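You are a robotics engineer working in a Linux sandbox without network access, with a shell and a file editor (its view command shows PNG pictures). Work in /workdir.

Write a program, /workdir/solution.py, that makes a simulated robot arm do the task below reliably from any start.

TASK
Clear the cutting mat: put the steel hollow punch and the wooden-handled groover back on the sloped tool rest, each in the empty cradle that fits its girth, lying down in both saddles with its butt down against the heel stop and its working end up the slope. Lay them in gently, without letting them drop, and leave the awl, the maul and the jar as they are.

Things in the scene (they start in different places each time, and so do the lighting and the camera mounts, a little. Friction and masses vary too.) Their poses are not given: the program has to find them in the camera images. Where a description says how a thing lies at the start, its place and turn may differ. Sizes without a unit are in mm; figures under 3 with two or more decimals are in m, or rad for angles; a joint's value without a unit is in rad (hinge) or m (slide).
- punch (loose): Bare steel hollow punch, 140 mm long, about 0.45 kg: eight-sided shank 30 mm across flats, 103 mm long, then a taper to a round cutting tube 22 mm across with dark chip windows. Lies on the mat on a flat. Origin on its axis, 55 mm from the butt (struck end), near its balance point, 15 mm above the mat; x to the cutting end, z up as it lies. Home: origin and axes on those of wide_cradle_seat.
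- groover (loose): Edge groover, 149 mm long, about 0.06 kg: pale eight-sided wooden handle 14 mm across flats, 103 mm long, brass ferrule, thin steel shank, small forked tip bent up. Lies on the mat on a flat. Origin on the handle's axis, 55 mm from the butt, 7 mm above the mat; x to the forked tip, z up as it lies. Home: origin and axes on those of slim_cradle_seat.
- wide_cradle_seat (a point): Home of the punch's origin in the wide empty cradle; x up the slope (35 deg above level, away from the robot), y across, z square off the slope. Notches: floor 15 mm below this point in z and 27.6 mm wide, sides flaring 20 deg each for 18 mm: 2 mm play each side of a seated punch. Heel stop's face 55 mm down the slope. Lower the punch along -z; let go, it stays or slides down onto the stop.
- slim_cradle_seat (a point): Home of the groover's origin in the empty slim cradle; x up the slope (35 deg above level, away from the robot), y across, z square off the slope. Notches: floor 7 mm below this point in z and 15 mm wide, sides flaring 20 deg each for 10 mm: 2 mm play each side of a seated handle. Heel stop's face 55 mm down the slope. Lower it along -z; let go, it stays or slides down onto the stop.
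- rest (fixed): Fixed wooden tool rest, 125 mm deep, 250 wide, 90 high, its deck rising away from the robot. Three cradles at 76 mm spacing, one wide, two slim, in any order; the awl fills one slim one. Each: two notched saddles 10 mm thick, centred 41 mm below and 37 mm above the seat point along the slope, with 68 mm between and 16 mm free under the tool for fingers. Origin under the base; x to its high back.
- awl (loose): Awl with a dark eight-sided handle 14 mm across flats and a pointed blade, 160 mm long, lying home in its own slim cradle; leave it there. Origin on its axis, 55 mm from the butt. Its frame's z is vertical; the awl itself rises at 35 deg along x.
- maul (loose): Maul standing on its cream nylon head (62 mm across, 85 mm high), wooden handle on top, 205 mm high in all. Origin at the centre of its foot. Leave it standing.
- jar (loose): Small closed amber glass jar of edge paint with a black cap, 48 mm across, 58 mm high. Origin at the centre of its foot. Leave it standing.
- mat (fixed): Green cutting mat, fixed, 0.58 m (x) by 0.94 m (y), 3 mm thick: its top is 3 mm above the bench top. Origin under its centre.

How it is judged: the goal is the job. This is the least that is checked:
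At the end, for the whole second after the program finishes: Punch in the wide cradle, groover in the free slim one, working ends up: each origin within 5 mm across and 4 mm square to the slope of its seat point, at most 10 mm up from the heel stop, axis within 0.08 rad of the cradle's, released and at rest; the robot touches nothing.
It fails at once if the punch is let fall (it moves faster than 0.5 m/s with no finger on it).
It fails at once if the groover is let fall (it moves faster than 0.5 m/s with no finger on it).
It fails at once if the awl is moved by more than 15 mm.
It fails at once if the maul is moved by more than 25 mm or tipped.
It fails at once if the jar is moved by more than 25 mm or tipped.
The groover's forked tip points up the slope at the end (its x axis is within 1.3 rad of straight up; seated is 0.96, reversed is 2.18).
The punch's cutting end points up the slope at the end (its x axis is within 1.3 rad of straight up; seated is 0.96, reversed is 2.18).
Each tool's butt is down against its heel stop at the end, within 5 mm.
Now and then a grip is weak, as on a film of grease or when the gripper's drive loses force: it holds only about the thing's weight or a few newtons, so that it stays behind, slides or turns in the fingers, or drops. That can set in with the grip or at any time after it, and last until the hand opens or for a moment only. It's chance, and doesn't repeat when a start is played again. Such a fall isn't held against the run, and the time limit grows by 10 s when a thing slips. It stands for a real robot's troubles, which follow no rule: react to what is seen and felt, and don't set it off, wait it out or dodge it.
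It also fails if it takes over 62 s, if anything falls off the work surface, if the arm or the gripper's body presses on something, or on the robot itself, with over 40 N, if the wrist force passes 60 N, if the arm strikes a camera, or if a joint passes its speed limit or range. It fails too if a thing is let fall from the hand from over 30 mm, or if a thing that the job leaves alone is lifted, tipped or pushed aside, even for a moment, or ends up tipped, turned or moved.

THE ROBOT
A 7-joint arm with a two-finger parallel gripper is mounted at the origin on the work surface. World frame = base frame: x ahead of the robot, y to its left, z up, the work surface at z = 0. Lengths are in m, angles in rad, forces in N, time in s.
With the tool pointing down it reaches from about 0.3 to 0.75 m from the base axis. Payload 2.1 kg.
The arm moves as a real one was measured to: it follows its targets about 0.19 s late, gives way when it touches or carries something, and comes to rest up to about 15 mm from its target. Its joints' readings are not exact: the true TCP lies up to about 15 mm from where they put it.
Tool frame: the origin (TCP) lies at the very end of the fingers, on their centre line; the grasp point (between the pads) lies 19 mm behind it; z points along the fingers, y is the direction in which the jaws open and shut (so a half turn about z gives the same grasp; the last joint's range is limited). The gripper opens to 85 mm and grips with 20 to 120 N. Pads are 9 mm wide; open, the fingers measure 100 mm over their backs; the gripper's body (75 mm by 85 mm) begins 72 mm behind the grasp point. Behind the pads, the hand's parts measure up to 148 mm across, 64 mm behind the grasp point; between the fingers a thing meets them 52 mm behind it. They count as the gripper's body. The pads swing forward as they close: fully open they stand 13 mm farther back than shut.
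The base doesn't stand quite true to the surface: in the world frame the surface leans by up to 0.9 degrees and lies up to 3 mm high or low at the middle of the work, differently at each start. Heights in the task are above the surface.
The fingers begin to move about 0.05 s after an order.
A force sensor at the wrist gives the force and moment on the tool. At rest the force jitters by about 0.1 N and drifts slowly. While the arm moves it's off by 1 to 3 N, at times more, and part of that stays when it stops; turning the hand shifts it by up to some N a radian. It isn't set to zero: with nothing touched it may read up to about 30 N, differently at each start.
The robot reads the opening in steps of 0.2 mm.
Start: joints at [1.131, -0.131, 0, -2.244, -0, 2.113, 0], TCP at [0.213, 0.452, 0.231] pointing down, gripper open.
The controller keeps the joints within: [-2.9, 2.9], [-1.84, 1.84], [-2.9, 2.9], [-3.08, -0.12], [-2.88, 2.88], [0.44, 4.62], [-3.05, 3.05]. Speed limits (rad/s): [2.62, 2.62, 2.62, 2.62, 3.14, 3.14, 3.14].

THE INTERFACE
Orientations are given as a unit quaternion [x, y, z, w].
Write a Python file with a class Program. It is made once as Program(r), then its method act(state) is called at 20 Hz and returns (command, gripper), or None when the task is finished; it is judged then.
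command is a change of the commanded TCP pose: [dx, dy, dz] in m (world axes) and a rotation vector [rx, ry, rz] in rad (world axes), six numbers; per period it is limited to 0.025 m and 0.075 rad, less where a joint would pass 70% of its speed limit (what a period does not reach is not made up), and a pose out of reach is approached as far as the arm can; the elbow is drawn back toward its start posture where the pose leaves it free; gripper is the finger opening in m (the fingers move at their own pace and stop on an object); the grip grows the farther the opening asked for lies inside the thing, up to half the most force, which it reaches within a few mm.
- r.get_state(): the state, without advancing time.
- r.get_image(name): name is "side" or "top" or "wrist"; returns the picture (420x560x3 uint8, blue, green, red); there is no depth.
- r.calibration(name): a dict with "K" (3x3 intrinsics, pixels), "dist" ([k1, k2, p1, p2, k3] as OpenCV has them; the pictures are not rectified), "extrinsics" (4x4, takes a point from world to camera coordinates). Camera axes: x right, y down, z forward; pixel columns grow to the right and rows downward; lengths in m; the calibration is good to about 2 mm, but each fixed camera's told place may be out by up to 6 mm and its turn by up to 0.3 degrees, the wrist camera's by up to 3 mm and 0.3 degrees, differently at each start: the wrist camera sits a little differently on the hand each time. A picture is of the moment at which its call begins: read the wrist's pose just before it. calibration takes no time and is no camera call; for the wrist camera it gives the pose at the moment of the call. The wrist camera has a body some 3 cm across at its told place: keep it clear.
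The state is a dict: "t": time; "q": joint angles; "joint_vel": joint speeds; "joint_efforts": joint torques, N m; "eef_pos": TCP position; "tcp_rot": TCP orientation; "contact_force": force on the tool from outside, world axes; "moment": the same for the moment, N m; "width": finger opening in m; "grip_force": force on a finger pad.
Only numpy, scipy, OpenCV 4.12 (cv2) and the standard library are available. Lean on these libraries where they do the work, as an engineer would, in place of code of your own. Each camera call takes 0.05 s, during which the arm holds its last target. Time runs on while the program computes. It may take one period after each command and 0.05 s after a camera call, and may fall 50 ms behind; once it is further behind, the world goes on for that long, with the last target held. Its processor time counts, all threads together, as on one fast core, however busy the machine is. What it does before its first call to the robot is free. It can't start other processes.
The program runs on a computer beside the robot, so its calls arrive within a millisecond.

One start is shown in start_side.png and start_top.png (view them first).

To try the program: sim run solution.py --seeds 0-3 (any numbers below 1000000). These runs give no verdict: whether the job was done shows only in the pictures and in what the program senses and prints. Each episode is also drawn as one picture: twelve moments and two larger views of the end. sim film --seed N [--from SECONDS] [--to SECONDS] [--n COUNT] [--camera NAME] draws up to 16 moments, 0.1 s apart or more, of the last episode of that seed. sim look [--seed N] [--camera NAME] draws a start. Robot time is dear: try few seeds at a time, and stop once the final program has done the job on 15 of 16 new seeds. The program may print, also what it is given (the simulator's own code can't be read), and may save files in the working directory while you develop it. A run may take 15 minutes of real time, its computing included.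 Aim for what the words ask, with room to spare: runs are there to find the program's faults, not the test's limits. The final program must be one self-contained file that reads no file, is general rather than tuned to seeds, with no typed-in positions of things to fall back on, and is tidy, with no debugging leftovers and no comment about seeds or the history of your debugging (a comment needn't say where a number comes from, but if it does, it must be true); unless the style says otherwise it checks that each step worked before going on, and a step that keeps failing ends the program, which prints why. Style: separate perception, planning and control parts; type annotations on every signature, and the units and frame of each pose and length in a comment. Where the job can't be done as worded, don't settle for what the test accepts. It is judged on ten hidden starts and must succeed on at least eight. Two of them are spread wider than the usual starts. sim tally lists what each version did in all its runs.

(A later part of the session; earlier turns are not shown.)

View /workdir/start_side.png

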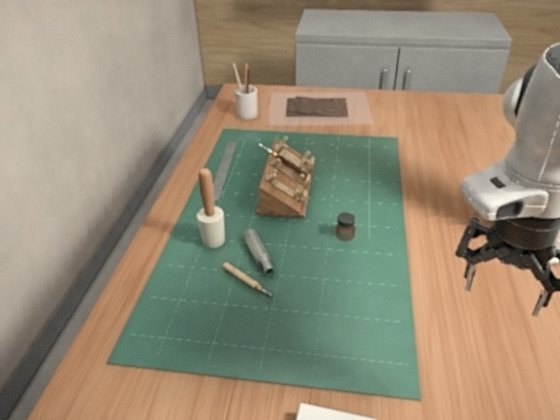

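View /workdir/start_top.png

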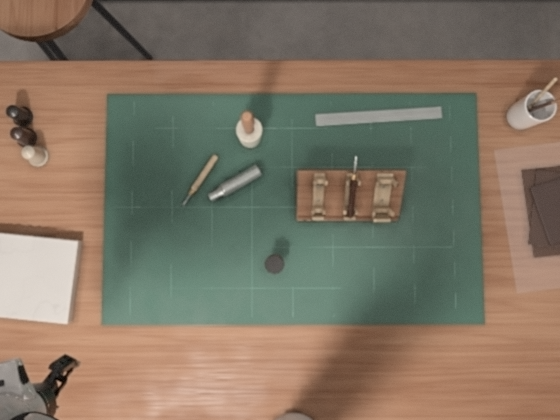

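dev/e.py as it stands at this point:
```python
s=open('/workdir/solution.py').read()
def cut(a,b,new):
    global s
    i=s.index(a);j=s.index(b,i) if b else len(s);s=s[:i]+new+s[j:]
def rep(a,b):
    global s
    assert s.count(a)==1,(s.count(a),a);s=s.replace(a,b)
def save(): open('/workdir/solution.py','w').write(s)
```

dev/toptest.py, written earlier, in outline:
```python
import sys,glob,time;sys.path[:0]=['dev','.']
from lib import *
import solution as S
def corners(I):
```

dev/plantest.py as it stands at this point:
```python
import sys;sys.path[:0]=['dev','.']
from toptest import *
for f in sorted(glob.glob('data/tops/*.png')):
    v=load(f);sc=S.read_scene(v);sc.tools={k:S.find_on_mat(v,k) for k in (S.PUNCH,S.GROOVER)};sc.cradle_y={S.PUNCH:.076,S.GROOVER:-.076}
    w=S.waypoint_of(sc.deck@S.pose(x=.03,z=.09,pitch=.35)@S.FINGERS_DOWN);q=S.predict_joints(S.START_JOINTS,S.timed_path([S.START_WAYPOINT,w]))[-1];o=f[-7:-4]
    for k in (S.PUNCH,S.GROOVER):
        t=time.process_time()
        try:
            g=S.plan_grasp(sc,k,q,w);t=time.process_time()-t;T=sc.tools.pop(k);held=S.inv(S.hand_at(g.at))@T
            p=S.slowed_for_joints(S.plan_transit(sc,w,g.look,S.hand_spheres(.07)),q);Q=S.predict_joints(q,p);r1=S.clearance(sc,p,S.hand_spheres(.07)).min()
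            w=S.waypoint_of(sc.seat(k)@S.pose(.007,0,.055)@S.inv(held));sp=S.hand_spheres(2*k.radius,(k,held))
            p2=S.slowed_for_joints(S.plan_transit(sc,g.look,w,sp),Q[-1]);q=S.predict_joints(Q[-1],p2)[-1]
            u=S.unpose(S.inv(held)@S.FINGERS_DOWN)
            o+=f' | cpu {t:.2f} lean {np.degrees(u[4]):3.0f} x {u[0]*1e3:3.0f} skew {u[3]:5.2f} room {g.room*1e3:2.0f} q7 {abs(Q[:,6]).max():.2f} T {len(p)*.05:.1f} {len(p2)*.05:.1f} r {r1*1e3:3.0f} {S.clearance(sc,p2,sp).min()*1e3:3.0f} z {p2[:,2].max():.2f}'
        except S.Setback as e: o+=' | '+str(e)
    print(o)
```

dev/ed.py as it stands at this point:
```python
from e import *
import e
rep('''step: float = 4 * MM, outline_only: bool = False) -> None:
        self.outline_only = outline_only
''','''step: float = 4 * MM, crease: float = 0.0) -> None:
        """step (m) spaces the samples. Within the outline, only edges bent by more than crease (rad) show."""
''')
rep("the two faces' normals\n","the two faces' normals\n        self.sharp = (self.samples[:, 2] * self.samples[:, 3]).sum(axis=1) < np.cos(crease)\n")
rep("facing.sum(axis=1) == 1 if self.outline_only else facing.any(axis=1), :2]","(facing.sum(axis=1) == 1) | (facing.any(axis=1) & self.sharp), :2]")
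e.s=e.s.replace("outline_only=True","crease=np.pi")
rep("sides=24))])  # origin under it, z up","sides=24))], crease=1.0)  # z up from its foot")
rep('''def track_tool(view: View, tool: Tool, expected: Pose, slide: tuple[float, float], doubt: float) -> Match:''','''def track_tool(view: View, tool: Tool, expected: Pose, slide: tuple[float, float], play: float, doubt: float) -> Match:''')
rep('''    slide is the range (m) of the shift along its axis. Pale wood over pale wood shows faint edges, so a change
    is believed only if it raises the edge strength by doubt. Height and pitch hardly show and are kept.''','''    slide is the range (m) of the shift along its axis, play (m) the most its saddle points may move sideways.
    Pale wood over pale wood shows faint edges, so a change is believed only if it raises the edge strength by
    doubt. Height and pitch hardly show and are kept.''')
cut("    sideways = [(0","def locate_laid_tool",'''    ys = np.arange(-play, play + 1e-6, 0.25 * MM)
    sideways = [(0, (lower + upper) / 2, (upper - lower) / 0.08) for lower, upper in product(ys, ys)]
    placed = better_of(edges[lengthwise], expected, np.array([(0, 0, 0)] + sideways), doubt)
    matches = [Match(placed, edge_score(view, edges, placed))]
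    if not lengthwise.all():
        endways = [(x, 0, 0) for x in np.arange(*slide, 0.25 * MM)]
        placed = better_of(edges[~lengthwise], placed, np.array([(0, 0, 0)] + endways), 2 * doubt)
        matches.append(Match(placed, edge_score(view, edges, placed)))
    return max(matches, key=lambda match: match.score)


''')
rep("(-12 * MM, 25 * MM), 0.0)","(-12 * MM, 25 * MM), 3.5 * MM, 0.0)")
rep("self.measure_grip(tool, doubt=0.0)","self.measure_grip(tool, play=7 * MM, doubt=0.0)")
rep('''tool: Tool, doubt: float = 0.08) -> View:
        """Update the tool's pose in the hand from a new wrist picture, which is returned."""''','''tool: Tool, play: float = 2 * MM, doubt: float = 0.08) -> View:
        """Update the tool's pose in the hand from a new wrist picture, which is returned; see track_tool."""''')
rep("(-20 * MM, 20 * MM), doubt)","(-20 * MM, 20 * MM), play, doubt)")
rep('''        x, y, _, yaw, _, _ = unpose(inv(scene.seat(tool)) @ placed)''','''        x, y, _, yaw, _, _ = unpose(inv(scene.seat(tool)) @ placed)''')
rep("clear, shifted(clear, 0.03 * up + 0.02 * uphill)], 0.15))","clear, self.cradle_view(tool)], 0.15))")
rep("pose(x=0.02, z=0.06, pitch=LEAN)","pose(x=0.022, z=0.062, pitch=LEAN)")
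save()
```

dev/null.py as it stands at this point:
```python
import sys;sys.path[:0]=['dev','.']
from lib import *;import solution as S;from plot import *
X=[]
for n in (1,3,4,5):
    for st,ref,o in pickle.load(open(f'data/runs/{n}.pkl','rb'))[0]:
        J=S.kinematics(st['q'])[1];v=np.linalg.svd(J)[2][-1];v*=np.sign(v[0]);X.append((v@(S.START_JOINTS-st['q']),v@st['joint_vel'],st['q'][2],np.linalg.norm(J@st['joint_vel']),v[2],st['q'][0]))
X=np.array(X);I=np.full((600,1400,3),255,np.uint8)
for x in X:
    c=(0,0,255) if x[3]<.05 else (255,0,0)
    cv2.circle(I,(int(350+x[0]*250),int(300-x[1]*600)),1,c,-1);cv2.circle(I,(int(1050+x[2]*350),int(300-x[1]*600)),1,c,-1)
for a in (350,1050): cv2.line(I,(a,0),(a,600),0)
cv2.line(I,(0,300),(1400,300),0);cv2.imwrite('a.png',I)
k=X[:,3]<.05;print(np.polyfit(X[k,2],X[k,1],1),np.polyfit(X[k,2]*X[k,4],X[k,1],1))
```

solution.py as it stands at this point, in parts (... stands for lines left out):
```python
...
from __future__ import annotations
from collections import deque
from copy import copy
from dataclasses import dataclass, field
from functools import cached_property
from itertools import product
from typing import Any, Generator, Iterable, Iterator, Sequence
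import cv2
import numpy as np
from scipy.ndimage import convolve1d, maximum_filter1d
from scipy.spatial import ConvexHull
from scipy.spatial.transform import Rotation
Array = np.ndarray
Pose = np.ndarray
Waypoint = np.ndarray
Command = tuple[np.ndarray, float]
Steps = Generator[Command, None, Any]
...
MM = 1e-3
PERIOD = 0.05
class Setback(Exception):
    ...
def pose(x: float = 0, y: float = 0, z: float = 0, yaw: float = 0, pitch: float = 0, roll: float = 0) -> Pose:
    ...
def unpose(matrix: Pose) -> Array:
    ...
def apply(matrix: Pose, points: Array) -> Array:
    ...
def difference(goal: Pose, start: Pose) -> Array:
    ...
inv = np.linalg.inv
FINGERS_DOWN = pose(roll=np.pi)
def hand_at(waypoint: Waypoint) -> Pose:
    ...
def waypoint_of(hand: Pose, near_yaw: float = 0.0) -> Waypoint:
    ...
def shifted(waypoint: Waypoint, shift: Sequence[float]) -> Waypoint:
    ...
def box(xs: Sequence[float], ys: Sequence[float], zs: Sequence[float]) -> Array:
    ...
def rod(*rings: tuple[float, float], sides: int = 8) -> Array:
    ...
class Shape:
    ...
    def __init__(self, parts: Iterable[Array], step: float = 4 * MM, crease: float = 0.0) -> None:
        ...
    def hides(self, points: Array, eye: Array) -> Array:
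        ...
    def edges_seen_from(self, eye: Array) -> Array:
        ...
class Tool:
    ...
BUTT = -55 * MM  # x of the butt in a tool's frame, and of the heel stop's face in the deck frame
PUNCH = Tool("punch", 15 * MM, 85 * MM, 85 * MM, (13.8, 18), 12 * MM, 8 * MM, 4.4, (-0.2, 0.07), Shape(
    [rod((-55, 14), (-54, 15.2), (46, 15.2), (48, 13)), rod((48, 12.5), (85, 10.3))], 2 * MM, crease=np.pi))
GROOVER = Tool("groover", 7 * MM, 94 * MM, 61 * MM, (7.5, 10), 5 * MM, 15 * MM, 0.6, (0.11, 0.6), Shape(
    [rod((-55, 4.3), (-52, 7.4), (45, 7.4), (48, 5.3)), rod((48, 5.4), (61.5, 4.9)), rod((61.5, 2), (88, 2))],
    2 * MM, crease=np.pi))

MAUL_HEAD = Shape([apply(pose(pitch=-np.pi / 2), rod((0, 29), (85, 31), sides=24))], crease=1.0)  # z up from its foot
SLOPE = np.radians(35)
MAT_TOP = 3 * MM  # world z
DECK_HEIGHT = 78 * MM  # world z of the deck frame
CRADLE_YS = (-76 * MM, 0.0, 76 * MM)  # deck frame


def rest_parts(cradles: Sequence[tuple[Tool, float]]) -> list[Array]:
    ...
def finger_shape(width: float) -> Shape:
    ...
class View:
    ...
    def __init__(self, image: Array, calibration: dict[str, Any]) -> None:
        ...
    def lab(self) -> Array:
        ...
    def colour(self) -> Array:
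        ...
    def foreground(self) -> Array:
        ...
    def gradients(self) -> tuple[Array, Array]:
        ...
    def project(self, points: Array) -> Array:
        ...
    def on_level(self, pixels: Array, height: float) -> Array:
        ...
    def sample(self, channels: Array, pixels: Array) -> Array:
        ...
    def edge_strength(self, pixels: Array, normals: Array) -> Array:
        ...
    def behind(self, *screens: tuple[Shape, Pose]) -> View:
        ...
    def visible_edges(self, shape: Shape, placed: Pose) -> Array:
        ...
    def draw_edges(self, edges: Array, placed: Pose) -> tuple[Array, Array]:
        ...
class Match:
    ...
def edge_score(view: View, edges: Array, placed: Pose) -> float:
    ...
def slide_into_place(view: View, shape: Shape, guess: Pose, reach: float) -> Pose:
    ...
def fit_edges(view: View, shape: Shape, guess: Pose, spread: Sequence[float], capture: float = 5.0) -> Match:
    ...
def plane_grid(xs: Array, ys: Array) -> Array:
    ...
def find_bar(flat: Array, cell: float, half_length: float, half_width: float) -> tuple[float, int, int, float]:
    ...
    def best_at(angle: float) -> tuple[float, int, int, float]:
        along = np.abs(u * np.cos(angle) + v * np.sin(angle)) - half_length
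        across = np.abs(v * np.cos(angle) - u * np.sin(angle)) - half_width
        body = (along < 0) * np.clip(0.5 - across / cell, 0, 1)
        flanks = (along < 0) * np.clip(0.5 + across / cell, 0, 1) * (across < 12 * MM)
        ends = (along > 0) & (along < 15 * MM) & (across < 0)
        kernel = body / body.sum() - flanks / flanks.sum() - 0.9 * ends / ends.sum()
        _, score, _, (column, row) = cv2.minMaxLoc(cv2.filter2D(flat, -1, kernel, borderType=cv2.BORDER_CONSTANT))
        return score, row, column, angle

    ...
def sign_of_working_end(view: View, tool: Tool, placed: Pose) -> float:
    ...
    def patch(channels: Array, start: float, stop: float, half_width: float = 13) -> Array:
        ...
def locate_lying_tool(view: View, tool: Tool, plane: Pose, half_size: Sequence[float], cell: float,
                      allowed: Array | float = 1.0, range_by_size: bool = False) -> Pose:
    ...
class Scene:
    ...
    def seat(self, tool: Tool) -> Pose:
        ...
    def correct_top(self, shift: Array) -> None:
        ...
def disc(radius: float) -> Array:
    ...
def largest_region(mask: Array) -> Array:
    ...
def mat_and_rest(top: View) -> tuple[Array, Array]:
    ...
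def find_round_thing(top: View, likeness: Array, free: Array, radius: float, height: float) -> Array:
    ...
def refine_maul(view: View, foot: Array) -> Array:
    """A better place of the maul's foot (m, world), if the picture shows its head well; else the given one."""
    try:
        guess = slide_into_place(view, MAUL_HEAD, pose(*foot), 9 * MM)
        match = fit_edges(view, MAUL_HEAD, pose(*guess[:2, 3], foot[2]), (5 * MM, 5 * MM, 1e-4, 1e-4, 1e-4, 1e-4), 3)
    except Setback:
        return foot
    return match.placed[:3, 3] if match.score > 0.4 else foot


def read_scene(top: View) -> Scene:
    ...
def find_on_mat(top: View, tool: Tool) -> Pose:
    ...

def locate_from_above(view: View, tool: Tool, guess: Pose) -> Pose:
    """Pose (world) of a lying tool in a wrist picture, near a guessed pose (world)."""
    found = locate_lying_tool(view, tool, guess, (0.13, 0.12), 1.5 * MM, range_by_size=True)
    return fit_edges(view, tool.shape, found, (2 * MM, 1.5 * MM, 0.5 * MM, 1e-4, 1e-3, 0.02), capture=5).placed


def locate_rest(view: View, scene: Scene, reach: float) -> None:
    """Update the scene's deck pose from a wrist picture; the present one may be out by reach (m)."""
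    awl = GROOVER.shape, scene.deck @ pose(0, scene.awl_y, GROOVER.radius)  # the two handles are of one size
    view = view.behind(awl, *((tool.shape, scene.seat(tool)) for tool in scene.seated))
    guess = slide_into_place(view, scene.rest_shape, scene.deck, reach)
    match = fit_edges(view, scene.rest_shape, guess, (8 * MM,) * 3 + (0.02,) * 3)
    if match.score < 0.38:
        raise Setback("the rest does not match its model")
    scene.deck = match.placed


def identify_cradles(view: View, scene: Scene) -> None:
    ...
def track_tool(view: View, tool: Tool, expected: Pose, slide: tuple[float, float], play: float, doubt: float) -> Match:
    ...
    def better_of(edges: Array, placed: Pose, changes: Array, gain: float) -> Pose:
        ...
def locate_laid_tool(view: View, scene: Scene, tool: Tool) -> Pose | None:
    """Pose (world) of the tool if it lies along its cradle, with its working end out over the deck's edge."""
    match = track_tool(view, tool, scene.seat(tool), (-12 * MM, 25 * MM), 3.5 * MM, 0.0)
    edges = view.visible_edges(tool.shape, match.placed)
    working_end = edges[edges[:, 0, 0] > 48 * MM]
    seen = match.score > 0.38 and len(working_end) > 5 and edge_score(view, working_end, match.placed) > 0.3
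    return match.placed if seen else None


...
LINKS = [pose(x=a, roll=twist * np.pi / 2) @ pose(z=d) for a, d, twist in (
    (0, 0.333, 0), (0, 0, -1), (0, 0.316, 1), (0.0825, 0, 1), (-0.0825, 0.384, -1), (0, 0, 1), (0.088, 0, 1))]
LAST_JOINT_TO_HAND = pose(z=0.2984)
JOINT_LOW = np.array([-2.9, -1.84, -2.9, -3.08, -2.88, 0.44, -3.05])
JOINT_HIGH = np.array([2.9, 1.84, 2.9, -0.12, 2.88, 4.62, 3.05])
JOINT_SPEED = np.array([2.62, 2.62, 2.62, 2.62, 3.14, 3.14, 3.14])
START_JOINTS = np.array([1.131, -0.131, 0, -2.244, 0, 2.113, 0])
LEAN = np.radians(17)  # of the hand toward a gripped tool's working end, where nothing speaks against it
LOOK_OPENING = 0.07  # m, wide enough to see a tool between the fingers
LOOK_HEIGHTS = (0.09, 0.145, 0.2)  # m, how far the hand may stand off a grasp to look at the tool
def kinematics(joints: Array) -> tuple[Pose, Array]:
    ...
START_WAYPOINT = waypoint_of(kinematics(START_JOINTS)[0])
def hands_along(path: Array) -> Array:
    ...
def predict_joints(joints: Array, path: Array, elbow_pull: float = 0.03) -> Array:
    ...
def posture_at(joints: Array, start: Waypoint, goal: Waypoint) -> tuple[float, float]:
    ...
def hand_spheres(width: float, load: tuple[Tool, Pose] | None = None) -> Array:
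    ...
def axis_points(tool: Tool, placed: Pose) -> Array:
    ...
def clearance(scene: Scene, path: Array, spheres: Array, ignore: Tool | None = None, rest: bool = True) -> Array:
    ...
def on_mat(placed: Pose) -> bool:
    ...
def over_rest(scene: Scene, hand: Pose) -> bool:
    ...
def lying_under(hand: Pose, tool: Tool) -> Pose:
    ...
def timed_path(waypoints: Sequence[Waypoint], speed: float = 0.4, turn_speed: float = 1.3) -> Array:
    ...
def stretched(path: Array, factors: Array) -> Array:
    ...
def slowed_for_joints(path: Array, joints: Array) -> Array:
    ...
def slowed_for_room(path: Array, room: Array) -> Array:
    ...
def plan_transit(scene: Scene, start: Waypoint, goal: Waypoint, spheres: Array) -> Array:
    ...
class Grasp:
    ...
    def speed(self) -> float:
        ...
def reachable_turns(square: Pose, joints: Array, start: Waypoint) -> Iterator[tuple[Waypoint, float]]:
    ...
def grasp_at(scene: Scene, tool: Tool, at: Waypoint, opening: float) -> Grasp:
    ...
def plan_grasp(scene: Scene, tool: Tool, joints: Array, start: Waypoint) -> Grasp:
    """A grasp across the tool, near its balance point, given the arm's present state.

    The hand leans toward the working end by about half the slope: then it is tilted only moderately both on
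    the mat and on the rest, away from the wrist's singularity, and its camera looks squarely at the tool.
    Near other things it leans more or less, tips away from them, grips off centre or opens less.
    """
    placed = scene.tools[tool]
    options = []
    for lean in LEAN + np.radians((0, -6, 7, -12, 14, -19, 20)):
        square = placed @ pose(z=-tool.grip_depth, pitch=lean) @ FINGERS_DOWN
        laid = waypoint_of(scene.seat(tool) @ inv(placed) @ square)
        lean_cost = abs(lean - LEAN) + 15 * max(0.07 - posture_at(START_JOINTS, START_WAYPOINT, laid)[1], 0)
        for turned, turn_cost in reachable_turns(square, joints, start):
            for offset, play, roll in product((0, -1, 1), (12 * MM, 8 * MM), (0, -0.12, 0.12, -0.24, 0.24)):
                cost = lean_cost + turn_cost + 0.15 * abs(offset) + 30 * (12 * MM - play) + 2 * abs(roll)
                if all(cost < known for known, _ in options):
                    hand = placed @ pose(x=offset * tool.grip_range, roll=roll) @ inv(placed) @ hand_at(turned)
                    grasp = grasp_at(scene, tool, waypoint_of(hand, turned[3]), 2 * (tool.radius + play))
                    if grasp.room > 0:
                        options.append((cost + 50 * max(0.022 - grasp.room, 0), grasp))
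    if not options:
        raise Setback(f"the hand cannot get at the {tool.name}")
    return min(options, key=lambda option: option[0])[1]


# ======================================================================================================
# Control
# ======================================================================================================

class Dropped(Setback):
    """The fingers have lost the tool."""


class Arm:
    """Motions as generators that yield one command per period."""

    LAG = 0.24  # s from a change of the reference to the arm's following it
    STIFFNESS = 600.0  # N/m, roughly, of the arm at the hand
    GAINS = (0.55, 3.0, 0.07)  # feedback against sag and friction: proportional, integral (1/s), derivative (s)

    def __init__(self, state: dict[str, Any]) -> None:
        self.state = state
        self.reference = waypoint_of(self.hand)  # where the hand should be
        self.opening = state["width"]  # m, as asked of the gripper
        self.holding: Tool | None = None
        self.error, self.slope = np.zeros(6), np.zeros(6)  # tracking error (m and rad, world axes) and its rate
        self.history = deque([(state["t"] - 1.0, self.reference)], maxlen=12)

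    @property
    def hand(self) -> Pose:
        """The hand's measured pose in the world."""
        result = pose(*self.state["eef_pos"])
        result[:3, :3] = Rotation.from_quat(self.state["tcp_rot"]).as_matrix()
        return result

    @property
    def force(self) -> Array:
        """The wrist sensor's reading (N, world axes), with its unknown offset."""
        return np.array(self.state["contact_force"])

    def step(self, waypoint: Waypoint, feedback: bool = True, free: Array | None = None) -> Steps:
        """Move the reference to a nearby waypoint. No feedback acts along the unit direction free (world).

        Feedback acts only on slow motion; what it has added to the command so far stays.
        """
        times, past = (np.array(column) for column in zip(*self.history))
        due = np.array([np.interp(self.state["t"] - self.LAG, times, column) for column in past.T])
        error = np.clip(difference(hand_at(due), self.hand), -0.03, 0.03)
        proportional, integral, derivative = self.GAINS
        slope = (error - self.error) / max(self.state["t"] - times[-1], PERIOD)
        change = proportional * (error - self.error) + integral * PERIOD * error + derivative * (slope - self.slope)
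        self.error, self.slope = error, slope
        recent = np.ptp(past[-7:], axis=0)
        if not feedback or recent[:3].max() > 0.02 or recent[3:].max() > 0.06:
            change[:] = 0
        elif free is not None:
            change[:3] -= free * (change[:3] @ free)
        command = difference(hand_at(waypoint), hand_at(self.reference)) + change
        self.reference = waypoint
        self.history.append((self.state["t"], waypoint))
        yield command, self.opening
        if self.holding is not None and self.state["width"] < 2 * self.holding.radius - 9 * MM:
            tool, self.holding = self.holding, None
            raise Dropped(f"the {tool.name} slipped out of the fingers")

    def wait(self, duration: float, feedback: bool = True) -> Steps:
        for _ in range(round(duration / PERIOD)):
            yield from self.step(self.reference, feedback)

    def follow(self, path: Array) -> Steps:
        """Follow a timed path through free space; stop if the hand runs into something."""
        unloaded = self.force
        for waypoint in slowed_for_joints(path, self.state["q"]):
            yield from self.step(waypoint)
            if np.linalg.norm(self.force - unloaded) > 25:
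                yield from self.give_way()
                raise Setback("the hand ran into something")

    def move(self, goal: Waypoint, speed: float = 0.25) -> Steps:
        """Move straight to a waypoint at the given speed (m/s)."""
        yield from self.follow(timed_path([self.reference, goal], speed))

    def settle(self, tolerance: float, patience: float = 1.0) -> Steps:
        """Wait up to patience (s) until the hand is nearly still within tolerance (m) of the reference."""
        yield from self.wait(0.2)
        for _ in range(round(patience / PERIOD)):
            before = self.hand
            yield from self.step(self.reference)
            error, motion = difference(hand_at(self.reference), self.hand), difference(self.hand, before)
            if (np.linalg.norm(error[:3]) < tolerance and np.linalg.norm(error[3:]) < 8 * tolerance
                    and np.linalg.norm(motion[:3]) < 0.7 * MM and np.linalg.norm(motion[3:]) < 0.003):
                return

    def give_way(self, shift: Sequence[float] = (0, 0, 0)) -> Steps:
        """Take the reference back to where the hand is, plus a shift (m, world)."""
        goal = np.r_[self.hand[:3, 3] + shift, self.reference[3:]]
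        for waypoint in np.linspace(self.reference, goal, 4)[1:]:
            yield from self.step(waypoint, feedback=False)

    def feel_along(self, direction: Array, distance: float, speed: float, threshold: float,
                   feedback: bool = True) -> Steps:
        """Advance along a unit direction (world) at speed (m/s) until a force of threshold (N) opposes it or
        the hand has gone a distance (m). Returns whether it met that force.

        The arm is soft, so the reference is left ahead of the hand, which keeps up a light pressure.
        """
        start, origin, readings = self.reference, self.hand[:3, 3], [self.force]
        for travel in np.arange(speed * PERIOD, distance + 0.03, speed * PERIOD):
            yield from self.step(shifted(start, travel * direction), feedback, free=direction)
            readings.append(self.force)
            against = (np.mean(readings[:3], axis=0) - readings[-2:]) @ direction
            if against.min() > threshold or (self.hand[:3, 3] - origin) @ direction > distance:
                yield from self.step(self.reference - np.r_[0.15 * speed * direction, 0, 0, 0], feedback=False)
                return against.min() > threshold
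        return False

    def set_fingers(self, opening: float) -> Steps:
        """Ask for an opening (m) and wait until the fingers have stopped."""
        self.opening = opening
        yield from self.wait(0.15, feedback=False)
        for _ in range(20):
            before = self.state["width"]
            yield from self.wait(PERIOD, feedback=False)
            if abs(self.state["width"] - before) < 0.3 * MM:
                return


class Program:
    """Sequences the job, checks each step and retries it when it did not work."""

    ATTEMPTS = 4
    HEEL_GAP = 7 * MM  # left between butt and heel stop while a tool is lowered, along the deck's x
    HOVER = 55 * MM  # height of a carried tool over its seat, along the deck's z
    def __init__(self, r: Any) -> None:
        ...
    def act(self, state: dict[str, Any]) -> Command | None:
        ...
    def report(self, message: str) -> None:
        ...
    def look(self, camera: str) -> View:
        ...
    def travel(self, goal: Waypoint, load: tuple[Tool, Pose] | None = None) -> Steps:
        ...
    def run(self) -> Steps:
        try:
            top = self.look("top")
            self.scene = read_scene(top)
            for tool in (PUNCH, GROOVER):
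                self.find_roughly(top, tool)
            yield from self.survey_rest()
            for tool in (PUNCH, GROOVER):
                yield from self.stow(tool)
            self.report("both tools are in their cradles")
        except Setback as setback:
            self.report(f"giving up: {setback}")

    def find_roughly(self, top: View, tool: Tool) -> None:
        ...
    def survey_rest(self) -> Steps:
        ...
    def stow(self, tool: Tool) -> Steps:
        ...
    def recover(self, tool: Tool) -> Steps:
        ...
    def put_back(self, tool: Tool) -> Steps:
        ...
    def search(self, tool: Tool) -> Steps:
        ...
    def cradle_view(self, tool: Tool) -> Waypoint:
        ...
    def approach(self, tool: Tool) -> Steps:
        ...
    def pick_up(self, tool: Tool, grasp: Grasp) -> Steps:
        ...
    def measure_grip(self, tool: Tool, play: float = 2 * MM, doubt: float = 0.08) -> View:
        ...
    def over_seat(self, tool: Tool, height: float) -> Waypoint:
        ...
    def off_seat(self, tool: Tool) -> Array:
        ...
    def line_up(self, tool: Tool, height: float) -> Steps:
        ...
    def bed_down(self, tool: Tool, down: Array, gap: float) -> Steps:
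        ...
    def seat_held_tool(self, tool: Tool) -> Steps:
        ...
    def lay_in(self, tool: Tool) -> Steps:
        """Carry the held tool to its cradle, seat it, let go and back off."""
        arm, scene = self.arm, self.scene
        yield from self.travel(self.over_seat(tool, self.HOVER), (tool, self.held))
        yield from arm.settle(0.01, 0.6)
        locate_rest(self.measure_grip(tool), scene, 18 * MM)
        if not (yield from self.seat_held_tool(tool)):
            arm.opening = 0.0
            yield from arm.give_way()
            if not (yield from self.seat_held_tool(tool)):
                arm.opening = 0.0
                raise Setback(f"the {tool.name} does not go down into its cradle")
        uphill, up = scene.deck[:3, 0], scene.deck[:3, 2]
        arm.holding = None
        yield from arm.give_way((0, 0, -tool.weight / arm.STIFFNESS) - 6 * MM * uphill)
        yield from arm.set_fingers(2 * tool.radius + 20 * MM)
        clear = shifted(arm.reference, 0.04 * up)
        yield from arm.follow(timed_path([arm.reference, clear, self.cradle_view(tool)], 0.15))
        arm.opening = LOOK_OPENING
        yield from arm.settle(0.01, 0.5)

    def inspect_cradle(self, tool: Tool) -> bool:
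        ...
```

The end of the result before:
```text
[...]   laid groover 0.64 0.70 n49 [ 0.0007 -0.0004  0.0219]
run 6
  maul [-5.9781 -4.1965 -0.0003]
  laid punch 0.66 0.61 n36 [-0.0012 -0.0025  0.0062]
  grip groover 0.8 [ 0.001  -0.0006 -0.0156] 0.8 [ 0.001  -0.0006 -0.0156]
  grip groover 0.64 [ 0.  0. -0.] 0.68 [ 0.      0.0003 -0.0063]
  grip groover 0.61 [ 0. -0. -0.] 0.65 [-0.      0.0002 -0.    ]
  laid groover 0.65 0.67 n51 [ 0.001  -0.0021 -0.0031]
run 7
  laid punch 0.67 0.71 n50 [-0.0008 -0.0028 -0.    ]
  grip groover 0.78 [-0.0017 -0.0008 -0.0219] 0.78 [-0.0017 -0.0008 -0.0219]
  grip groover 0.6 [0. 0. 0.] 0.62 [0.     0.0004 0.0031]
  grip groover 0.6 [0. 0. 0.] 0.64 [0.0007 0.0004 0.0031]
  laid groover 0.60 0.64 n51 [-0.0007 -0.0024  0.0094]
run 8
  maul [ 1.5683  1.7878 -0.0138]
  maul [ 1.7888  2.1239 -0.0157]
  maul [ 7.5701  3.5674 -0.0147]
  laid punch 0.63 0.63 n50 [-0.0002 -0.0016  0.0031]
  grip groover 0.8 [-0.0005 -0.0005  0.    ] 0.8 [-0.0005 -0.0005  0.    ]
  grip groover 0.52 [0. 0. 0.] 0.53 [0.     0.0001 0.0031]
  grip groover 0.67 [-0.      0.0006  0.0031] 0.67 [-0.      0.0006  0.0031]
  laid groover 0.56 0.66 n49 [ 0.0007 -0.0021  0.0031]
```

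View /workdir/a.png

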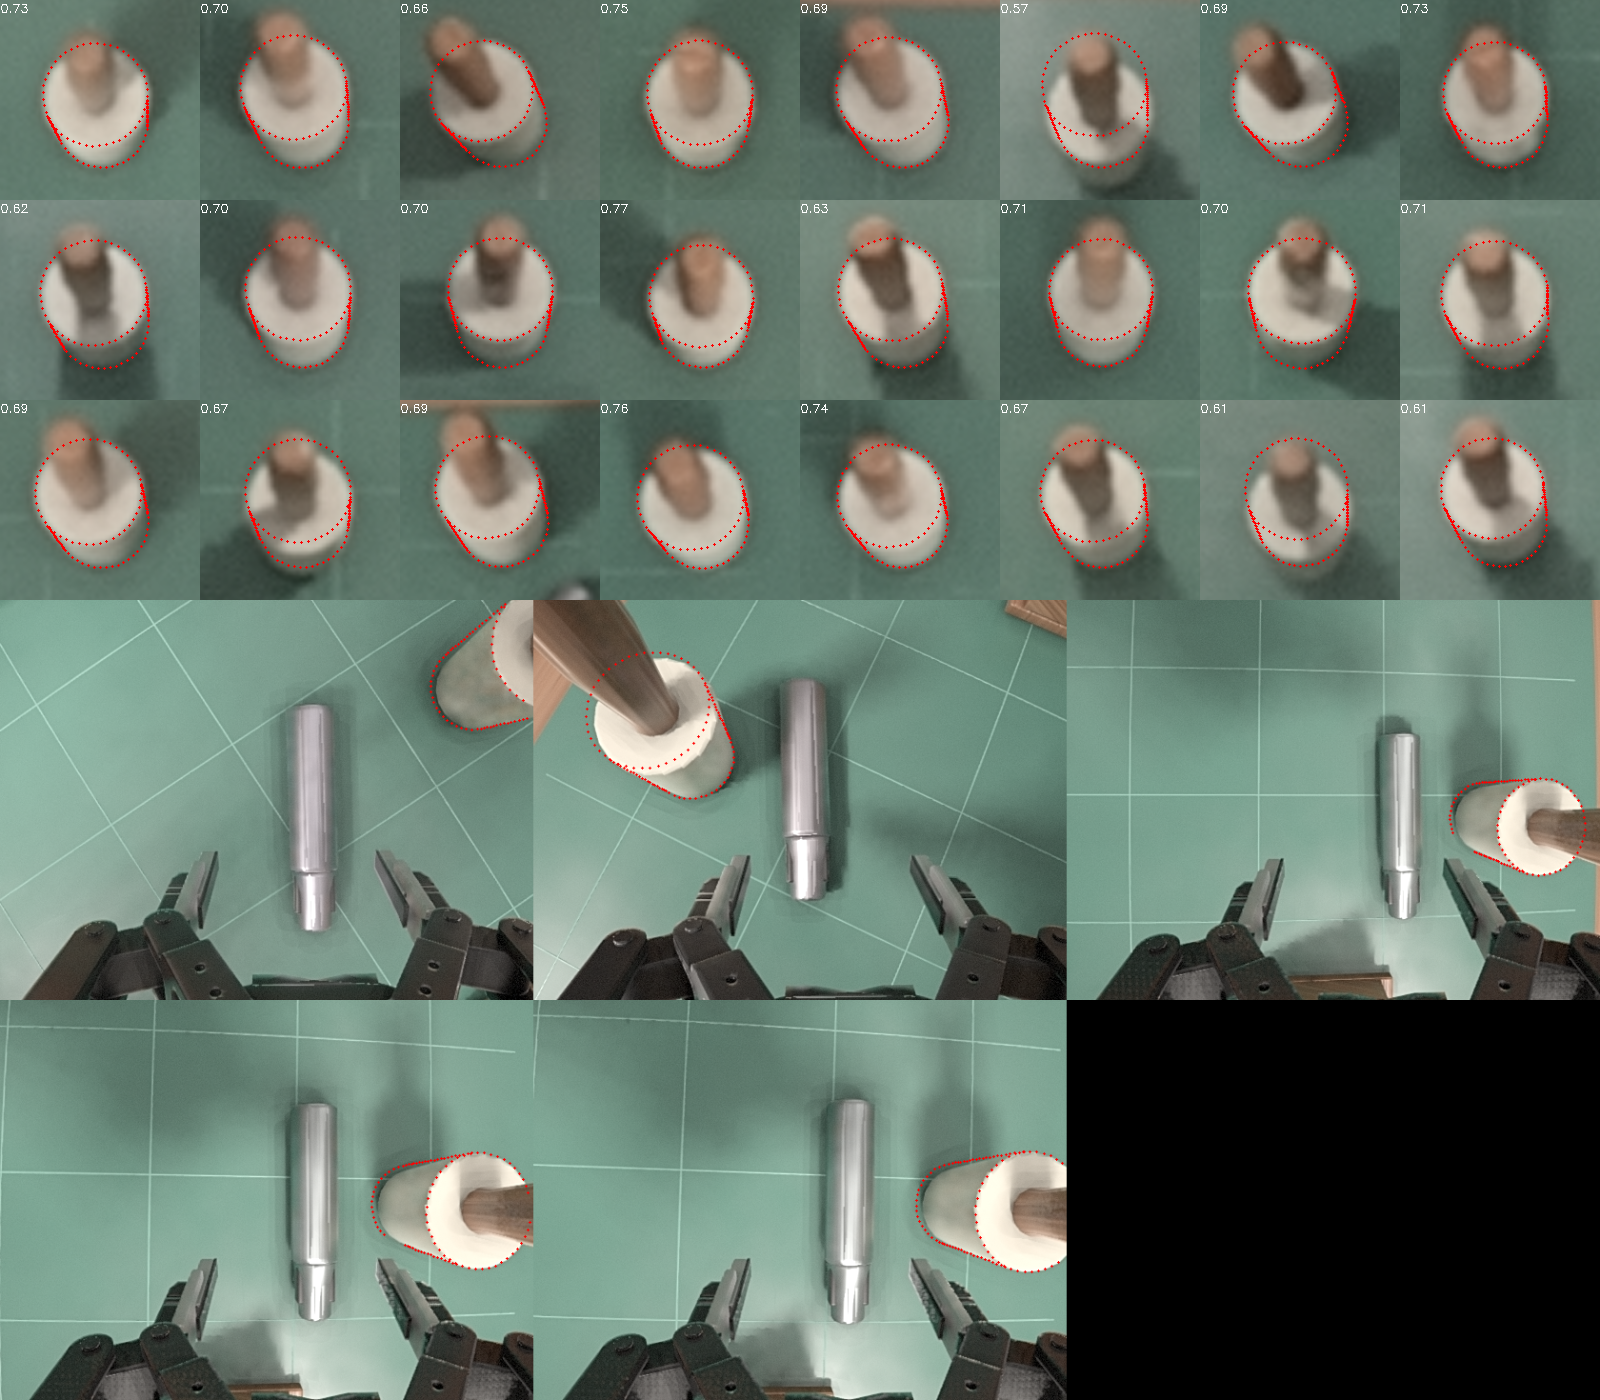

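```bash
cd /workdir; cat > dev/ed.py <<'E'
from e import *
import e
cut("MAUL_HEAD = Shape","SLOPE =",'''MAUL = Shape([apply(pose(pitch=-np.pi / 2), part)  # z up from its foot; one sample per edge, so the rims count most
              for part in (rod((0, 27.5), (85, 30.5), sides=72), rod((85, 11), (200, 13)))], step=1.0, crease=1.0)

''')
e.s=e.s.replace("MAUL_HEAD","MAUL")
rep("pose(*foot), 9 * MM)","pose(*foot), 16 * MM)")
save()
E
python3 dev/ed.py; sed -i s/MAUL_HEAD/MAUL/ dev/percep.py
python3 dev/percep.py 1 2 3 4 5 6 7 8 | grep -E "maul|run";cp a.png b.png; cat > dev/maul.py <<'E'
import sys;sys.path[:0]=['dev','.']
from toptest import *
ims=[]
for f in sorted(glob.glob('data/tops/*.png')):
    v=load(f);sc=S.read_scene(v);I=cv2.resize(v.image,None,fx=3,fy=3,interpolation=cv2.INTER_CUBIC);T=S.pose(*sc.maul);e=v.visible_edges(S.MAUL,T)
    for x,y in v.draw_edges(e,T)[0]*3+1: I[round(y),round(x)]=(0,0,255)
    x,y=(v.project(sc.maul)*3).astype(int);J=I[y-90:y+50,x-70:x+70].copy();cv2.putText(J,'%.2f'%S.edge_score(v,e,T),(0,12),0,.4,(255,255,255));ims.append(J)
b=cv2.imread('b.png')
cv2.imwrite('a.png',np.vstack([np.hstack(ims[i:i+12]) for i in range(0,60,12)]+[b]))
E
python3 dev/maul.py
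```

View /workdir/a.png

```text
run 1
run 2
  maul [-1.3452 -0.398   0.0296]
run 3
  maul [ 1.0505  3.8064 -0.005 ]
run 4
run 5
run 6
  maul [-1.3389 -0.4128  0.034 ]
run 7
run 8
  maul [1.9611 1.9301 0.0296]
  maul [2.1124 2.3248 0.032 ]
  maul [7.6673 3.7027 0.0291]
```

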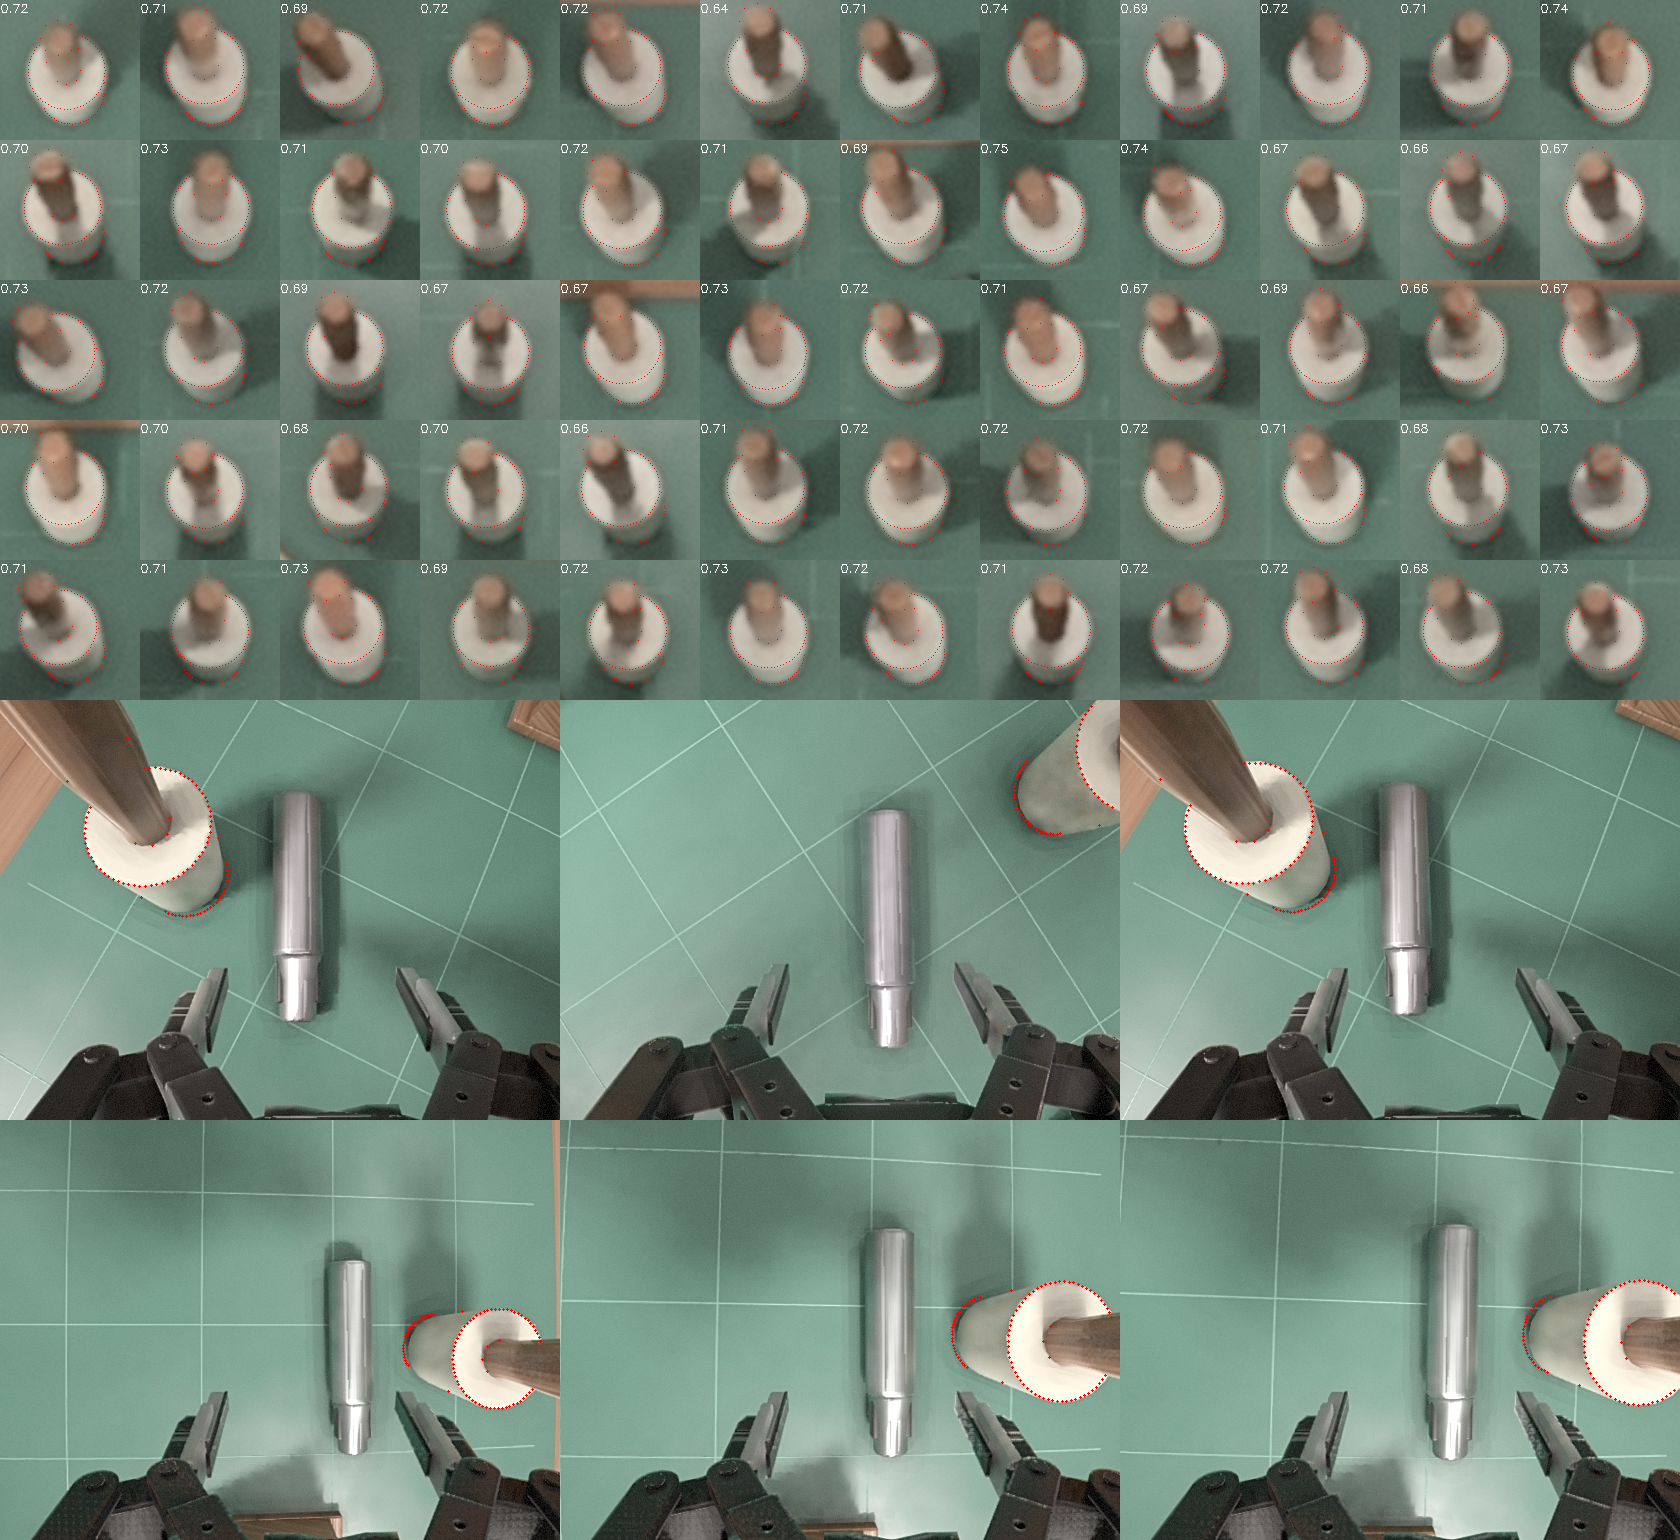

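```bash
cd /workdir; cp dev/dbg.py dev/dbg2.py; sim run dev/dbg2.py --seeds 110,138,139,152 ; sim tally
```

```text
seed 110: ran (37.34 s, 1.24 s of it while the program computed)
  peaks (forces smoothed over 0.04 s; joint_speed as a share of its limit): {'wrist_N': 12.03, 'joint_speed': 0.52}
  printed:
      9.0 s: touched 0.0017 room 0.005 [ 0.69  0.08  0.01 -1.48  0.29  0.25]
     11.2 s: grip 0.52 [-0.0015 -0.0008  0.025 ]
     14.7 s: grip 0.67 [ 0. -0.  0.]
     15.8 s: grip 0.64 [ 0.  0. -0.]
     15.8 s: align [ 0.0069 -0.0007  0.0228  0.0015 -0.0052 -0.0017]
     17.3 s: down True [0.0069 0.0002 0.0003 0.0029 0.0003 0.004 ]
     17.4 s: eased 38 0.0286
     18.8 s: heel True [-0.0008 -0.0017 -0.0002 -0.0061 -0.0321 -0.0131]
     20.7 s: seated -0.0002 -0.0014 -0.016
     25.7 s: touched -0.0008 room 0.022 [0.54 0.33 0.01 0.68 0.3  0.  ]
     27.4 s: grip 0.80 [-0.     -0.0006 -0.0094]
     29.6 s: grip 0.48 [ 0.  0. -0.]
     31.3 s: grip 0.63 [0.     0.0006 0.0094]
     31.3 s: align [ 0.0076  0.0007  0.0125  0.0049 -0.0015  0.0043]
     32.5 s: down True [ 0.0065 -0.      0.0022  0.0013  0.0001  0.0009]
     32.7 s: eased 18 0.0125
     34.1 s: heel False [-0.0009 -0.0012  0.0016 -0.0041 -0.039  -0.0096]
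     34.1 s: grip 0.55 [ 0.0015 -0.0006 -0.0031]
     36.0 s: seated 0.0007 -0.0019 0.003
     36.0 s: both tools are in their cradles
    saved 11
seed 138: ran (35.2 s, 1.0 s of it while the program computed)
  peaks (forces smoothed over 0.04 s; joint_speed as a share of its limit): {'wrist_N': 12.71, 'joint_speed': 0.53}
  printed:
      7.8 s: touched 0.0016 room 0.022 [ 0.52  0.23  0.01  0.85  0.3  -0.  ]
      9.4 s: grip 0.55 [ 0.0002 -0.0039 -0.0281]
     11.8 s: grip 0.68 [ 0.  0. -0.]
     13.5 s: grip 0.67 [0. 0. 0.]
     13.5 s: align [ 0.008  -0.001   0.0202 -0.0051 -0.0038  0.0028]
     15.4 s: down True [ 0.0066 -0.0005 -0.0008  0.0005 -0.0004 -0.0007]
     15.6 s: eased 30 0.0286
     16.8 s: heel True [ 0.0001 -0.002  -0.0013 -0.0051 -0.0182 -0.0137]
     18.7 s: seated -0.0005 -0.0028 0.006
     23.3 s: touched -0.0019 room 0.018 [ 0.67  0.08  0.01  0.82 -0.03 -0.24]
     25.2 s: grip 0.78 [ 0.0015 -0.0036  0.0406]
     28.4 s: grip 0.58 [ 0.  0. -0.]
     29.6 s: grip 0.59 [ 0.  0. -0.]
     29.6 s: align [ 0.008  -0.0009  0.0165 -0.0022 -0.0027  0.0036]
     30.6 s: down True [ 0.0072 -0.0012  0.0002  0.0004 -0.0007 -0.0043]
     30.8 s: eased 19 0.0125
     31.9 s: heel True [-0.     -0.0025  0.0001 -0.0065 -0.0128 -0.0112]
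     33.9 s: seated 0.0007 -0.0009 0.003
     33.9 s: both tools are in their cradles
    saved 10
seed 139: ran (38.82 s, 0.97 s of it while the program computed)
  peaks (forces smoothed over 0.04 s; joint_speed as a share of its limit): {'wrist_N': 13.29, 'joint_speed': 0.52}
  printed:
     10.2 s: touched 0.0002 room 0.022 [ 0.46  0.22  0.01  3.36  0.3  -0.  ]
     11.9 s: grip 0.67 [ 0.0005 -0.0011 -0.0031]
     15.8 s: grip 0.70 [-0.0012 -0.      0.    ]
     17.5 s: grip 0.69 [ 0.  0. -0.]
     17.5 s: align [ 0.0096  0.0003  0.0184 -0.0008  0.0052 -0.0017]
     19.3 s: down True [ 0.0061  0.0002 -0.0014 -0.0032 -0.0001 -0.    ]
     19.5 s: eased 30 0.0286
     20.9 s: heel True [-0.0019  0.0012 -0.0017 -0.0056 -0.0401  0.007 ]
     22.6 s: seated 0.0000 0.0005 -0.000
     27.3 s: touched 0.0006 room 0.022 [ 0.58  0.32  0.01 -1.56  0.3   0.  ]
     29.2 s: grip 0.81 [-0.0022 -0.0015 -0.0125]
     31.9 s: grip 0.48 [0. 0. 0.]
     33.1 s: grip 0.52 [0. 0. 0.]
     33.1 s: align [ 0.0073  0.0002  0.0151  0.0007 -0.0051 -0.007 ]
     34.0 s: down True [0.0062 0.0006 0.0033 0.0003 0.0033 0.0034]
     34.2 s: eased 18 0.0125
     35.6 s: heel True [-0.0006 -0.0021  0.0025 -0.0002 -0.038  -0.004 ]
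     37.5 s: seated -0.0002 -0.0016 0.003
     37.5 s: both tools are in their cradles
    saved 9
seed 152: ran (43.31 s, 1.21 s of it while the program computed)
  peaks (forces smoothed over 0.04 s; joint_speed as a share of its limit): {'wrist_N': 11.64, 'joint_speed': 0.56}
  printed:
      9.3 s: touched -0.0015 room 0.022 [ 0.55  0.3   0.01 -2.52  0.3   0.  ]
     11.1 s: grip 0.68 [-0.0007  0.001   0.0063]
     14.5 s: grip 0.70 [0. 0. 0.]
     16.2 s: grip 0.70 [-0. -0. -0.]
     16.2 s: align [ 0.0104 -0.0014  0.02   -0.0023 -0.0043 -0.0003]
     16.9 s: grip 0.73 [ 0. -0. -0.]
     16.9 s: align [ 0.0082  0.0001  0.0225  0.0003 -0.0031  0.0025]
     18.9 s: down True [ 0.0064 -0.0006 -0.0032  0.0015  0.0018 -0.0013]
     19.0 s: eased 30 0.0286
     20.4 s: heel True [-0.0001 -0.0009 -0.0037 -0.0178 -0.0395 -0.0105]
     22.4 s: seated -0.0002 -0.0011 -0.016
     28.8 s: touched -0.0021 room 0.021 [ 0.67  0.17  0.01 -2.69  0.54  0.  ]
     30.7 s: grip 0.78 [-0.001   0.0009 -0.0094]
     34.2 s: grip 0.56 [-0.  0.  0.]
     36.0 s: grip 0.46 [0. 0. 0.]
     36.0 s: align [ 0.0066 -0.0033  0.0129  0.0075  0.0015 -0.0006]
     37.3 s: grip 0.48 [0.     0.0006 0.0094]
     37.3 s: align [ 0.0079  0.0004  0.014   0.002  -0.0004 -0.0064]
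     38.9 s: down True [ 0.0027 -0.0004 -0.002  -0.0014  0.0076  0.0005]
     39.1 s: eased 23 0.0125
     40.2 s: heel True [-0.     -0.0011 -0.003   0.0013 -0.0156  0.0016]
     42.0 s: seated 0.0000 -0.0028 0.019
     42.0 s: both tools are in their cradles
    saved 12
seed 110 drawn, picture: /workdir/pics/film_16_110.png
seed 138 drawn, picture: /workdir/pics/film_16_138.png
seed 139 drawn, picture: /workdir/pics/film_16_139.png
seed 152 drawn, picture: /workdir/pics/film_16_152.png
4 run
version 1, dev/probe0.py: 1 runs, on seeds 0; peak wrist force 0 N, highest fall 0 mm, largest shift of a thing to be left alone 0 mm
version 2, dev/probe1.py: 1 runs, on seeds 0; peak wrist force 2 N, highest fall 0 mm, largest shift of a thing to be left alone 0 mm
version 3, dev/dbg.py: 10 runs, on seeds 0-4,110,133,138; peak wrist force 18 N, highest fall 7 mm, largest shift of a thing to be left alone 6 mm
version 4, dev/dbg2.py: 4 runs, on seeds 110,138-139,152; peak wrist force 13 N, highest fall 0 mm, largest shift of a thing to be left alone 0 mm
The program as it stands hasn't run.
```

```bash
cd /workdir; cat > dev/ed.py <<'E'
from e import *
import e
rep('''def locate_rest(''','''def align_top_camera(top: View, scene: Scene) -> None:
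    """Correct what the top camera placed by its error on the rest, which the wrist camera has measured."""
    guess = slide_into_place(top, scene.rest_shape, scene.deck, 35 * MM)
    guess[2, 3] = DECK_HEIGHT
    match = fit_edges(top, scene.rest_shape, guess, (5 * MM, 5 * MM, 3 * MM, 0.01, 0.01, 0.01), capture=2)
    if match.score > 0.3:
        scene.correct_top((scene.deck - match.placed)[:3, 3] * (1, 1, 0))


def locate_rest(''')
rep("            yield from self.survey_rest()\n","            yield from self.survey_rest()\n            align_top_camera(top, self.scene)\n")
rep("- 0.9 * ends / ends.sum()","- 1.2 * ends / ends.sum()")
rep("HEEL_GAP = 7 * MM","HEEL_GAP = 8 * MM")
rep('''        yield from self.travel(self.over_seat(tool, self.HOVER), (tool, self.held))''','''        plumb_above = shifted(self.over_seat(tool, 0.0), (0, 0, self.HOVER))
        yield from self.travel(plumb_above, (tool, self.held))''')
rep("HOVER = 55 * MM  # height of a carried tool over its seat, along the deck's z","HOVER = 68 * MM  # height of a carried tool over its seat, along the world's z")
rep("(-12 * MM, 25 * MM), 3.5","(-28 * MM, 25 * MM), 3.5")
rep('''    seen = match.score > 0.38 and len(working_end) > 5 and edge_score(view, working_end, match.placed) > 0.3
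    return match.placed if seen else None''','''    if match.score < 0.38 or len(working_end) < 6 or edge_score(view, working_end, match.placed) < 0.35:
        return None
    if (inv(scene.seat(tool)) @ match.placed)[0, 3] < -4 * MM:  # its butt rides on top of the heel stop
        return match.placed @ pose(z=0.4 * tool.radius, pitch=tool.radius / 0.095)
    return match.placed''')
save()
E
python3 dev/ed.py; python3 - <<'E'
import sys;sys.path[:0]=['dev','.']
from toptest import *
sc_=[];fb=S.find_bar
def f(*a): r=fb(*a);sc_.append(r[0]);return r
S.find_bar=f
def hand(st):
    H=S.pose(*st['eef_pos']);H[:3,:3]=Rot.from_quat(st['tcp_rot']).as_matrix();return H
for n in range(1,13):
    log,views,fits,sc=pickle.load(open(f'data/runs/{n}.pkl','rb'));top=S.View(*views[0][2:]);s=S.read_scene(top);s.tools={k:S.find_on_mat(top,k) for k in (S.PUNCH,S.GROOVER)}
    S.identify_cradles(S.View(*views[1][2:]),s);S.align_top_camera(top,s);o=[]
    k=S.PUNCH
    for i,(c,st,_,_) in enumerate(views):
        if c=='wrist' and i>1 and st['width']>.06:
            if any(f[0]==i and len(f[1].part_starts)>5 for f in fits): k=S.GROOVER;continue
            T=S.locate_from_above(S.View(*views[i][2:]),k,s.tools[k]);o+=[((T-s.tools[k])[:2,3]*1e3).round(),round(sc_[-1],2)]
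    print(n,(s.top_error[:2]*1e3).round(),*o)
R=[]
for p in sorted(glob.glob('data/tops/*.png')):
    v=load(p);sc_.clear();T=[S.find_on_mat(v,k) for k in (S.PUNCH,S.GROOVER)]
    I=v.image.copy()
    for t in T: a,b=v.project(S.apply(t,np.array([[-.06,0,0],[.095,0,0]]))).astype(int);cv2.line(I,tuple(map(int,a)),tuple(map(int,b)),(90,115,75),16)
    v2=S.View(I,dict(K=v.matrix,dist=v.distortion,extrinsics=S.inv(v.camera)))
    for k in (S.PUNCH,S.GROOVER):
        try: S.find_on_mat(v2,k)
        except S.Setback: pass
    R.append(list(sc_))
R=np.array(R);print('true min',np.sort(R[:,:2],0)[:3].T,'absent max',R[:,2:].max(0))
E
```

```text
1 [  0. -12.] [  9. -16.] 0.54 [ 5. -9.] 0.66
2 [ 3. -6.] [ 8. -0.] 0.55
3 [  9. -10.] [ 9. -9.] 0.65 [11. -2.] 0.69
4 [ 10. -21.] [ 21. -19.] 0.65 [12. -9.] 0.68
5 [ -1. -10.] [  4. -16.] 0.65 [-2. -4.] 0.71
6 [ 3. -6.] [ 8. -0.] 0.57 [5. 0.] 0.72
7 [ -5. -13.] [ 2. -6.] 0.63 [ 1. -7.] 0.76
8 [14. -9.] [ 15. -16.] 0.51 [ 14. -15.] 0.47 [ 14. -15.] 0.46 [27. -5.] 0.71
9 [-3. -5.] [-2.  3.] 0.54 [ 3. -7.] 0.72
10 [ -5. -13.] [13. -8.] 0.62 [ 9. -8.] 0.71
11 [14. -9.] [ 18. -13.] 0.52 [28. -6.] 0.7
12 [ 14. -10.] [19. -5.] 0.65 [20. -6.] 0.69
true min [[0.365  0.3887 0.5245]
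 [0.5174 0.5259 0.5723]] absent max [0.2785 0.5033]
```

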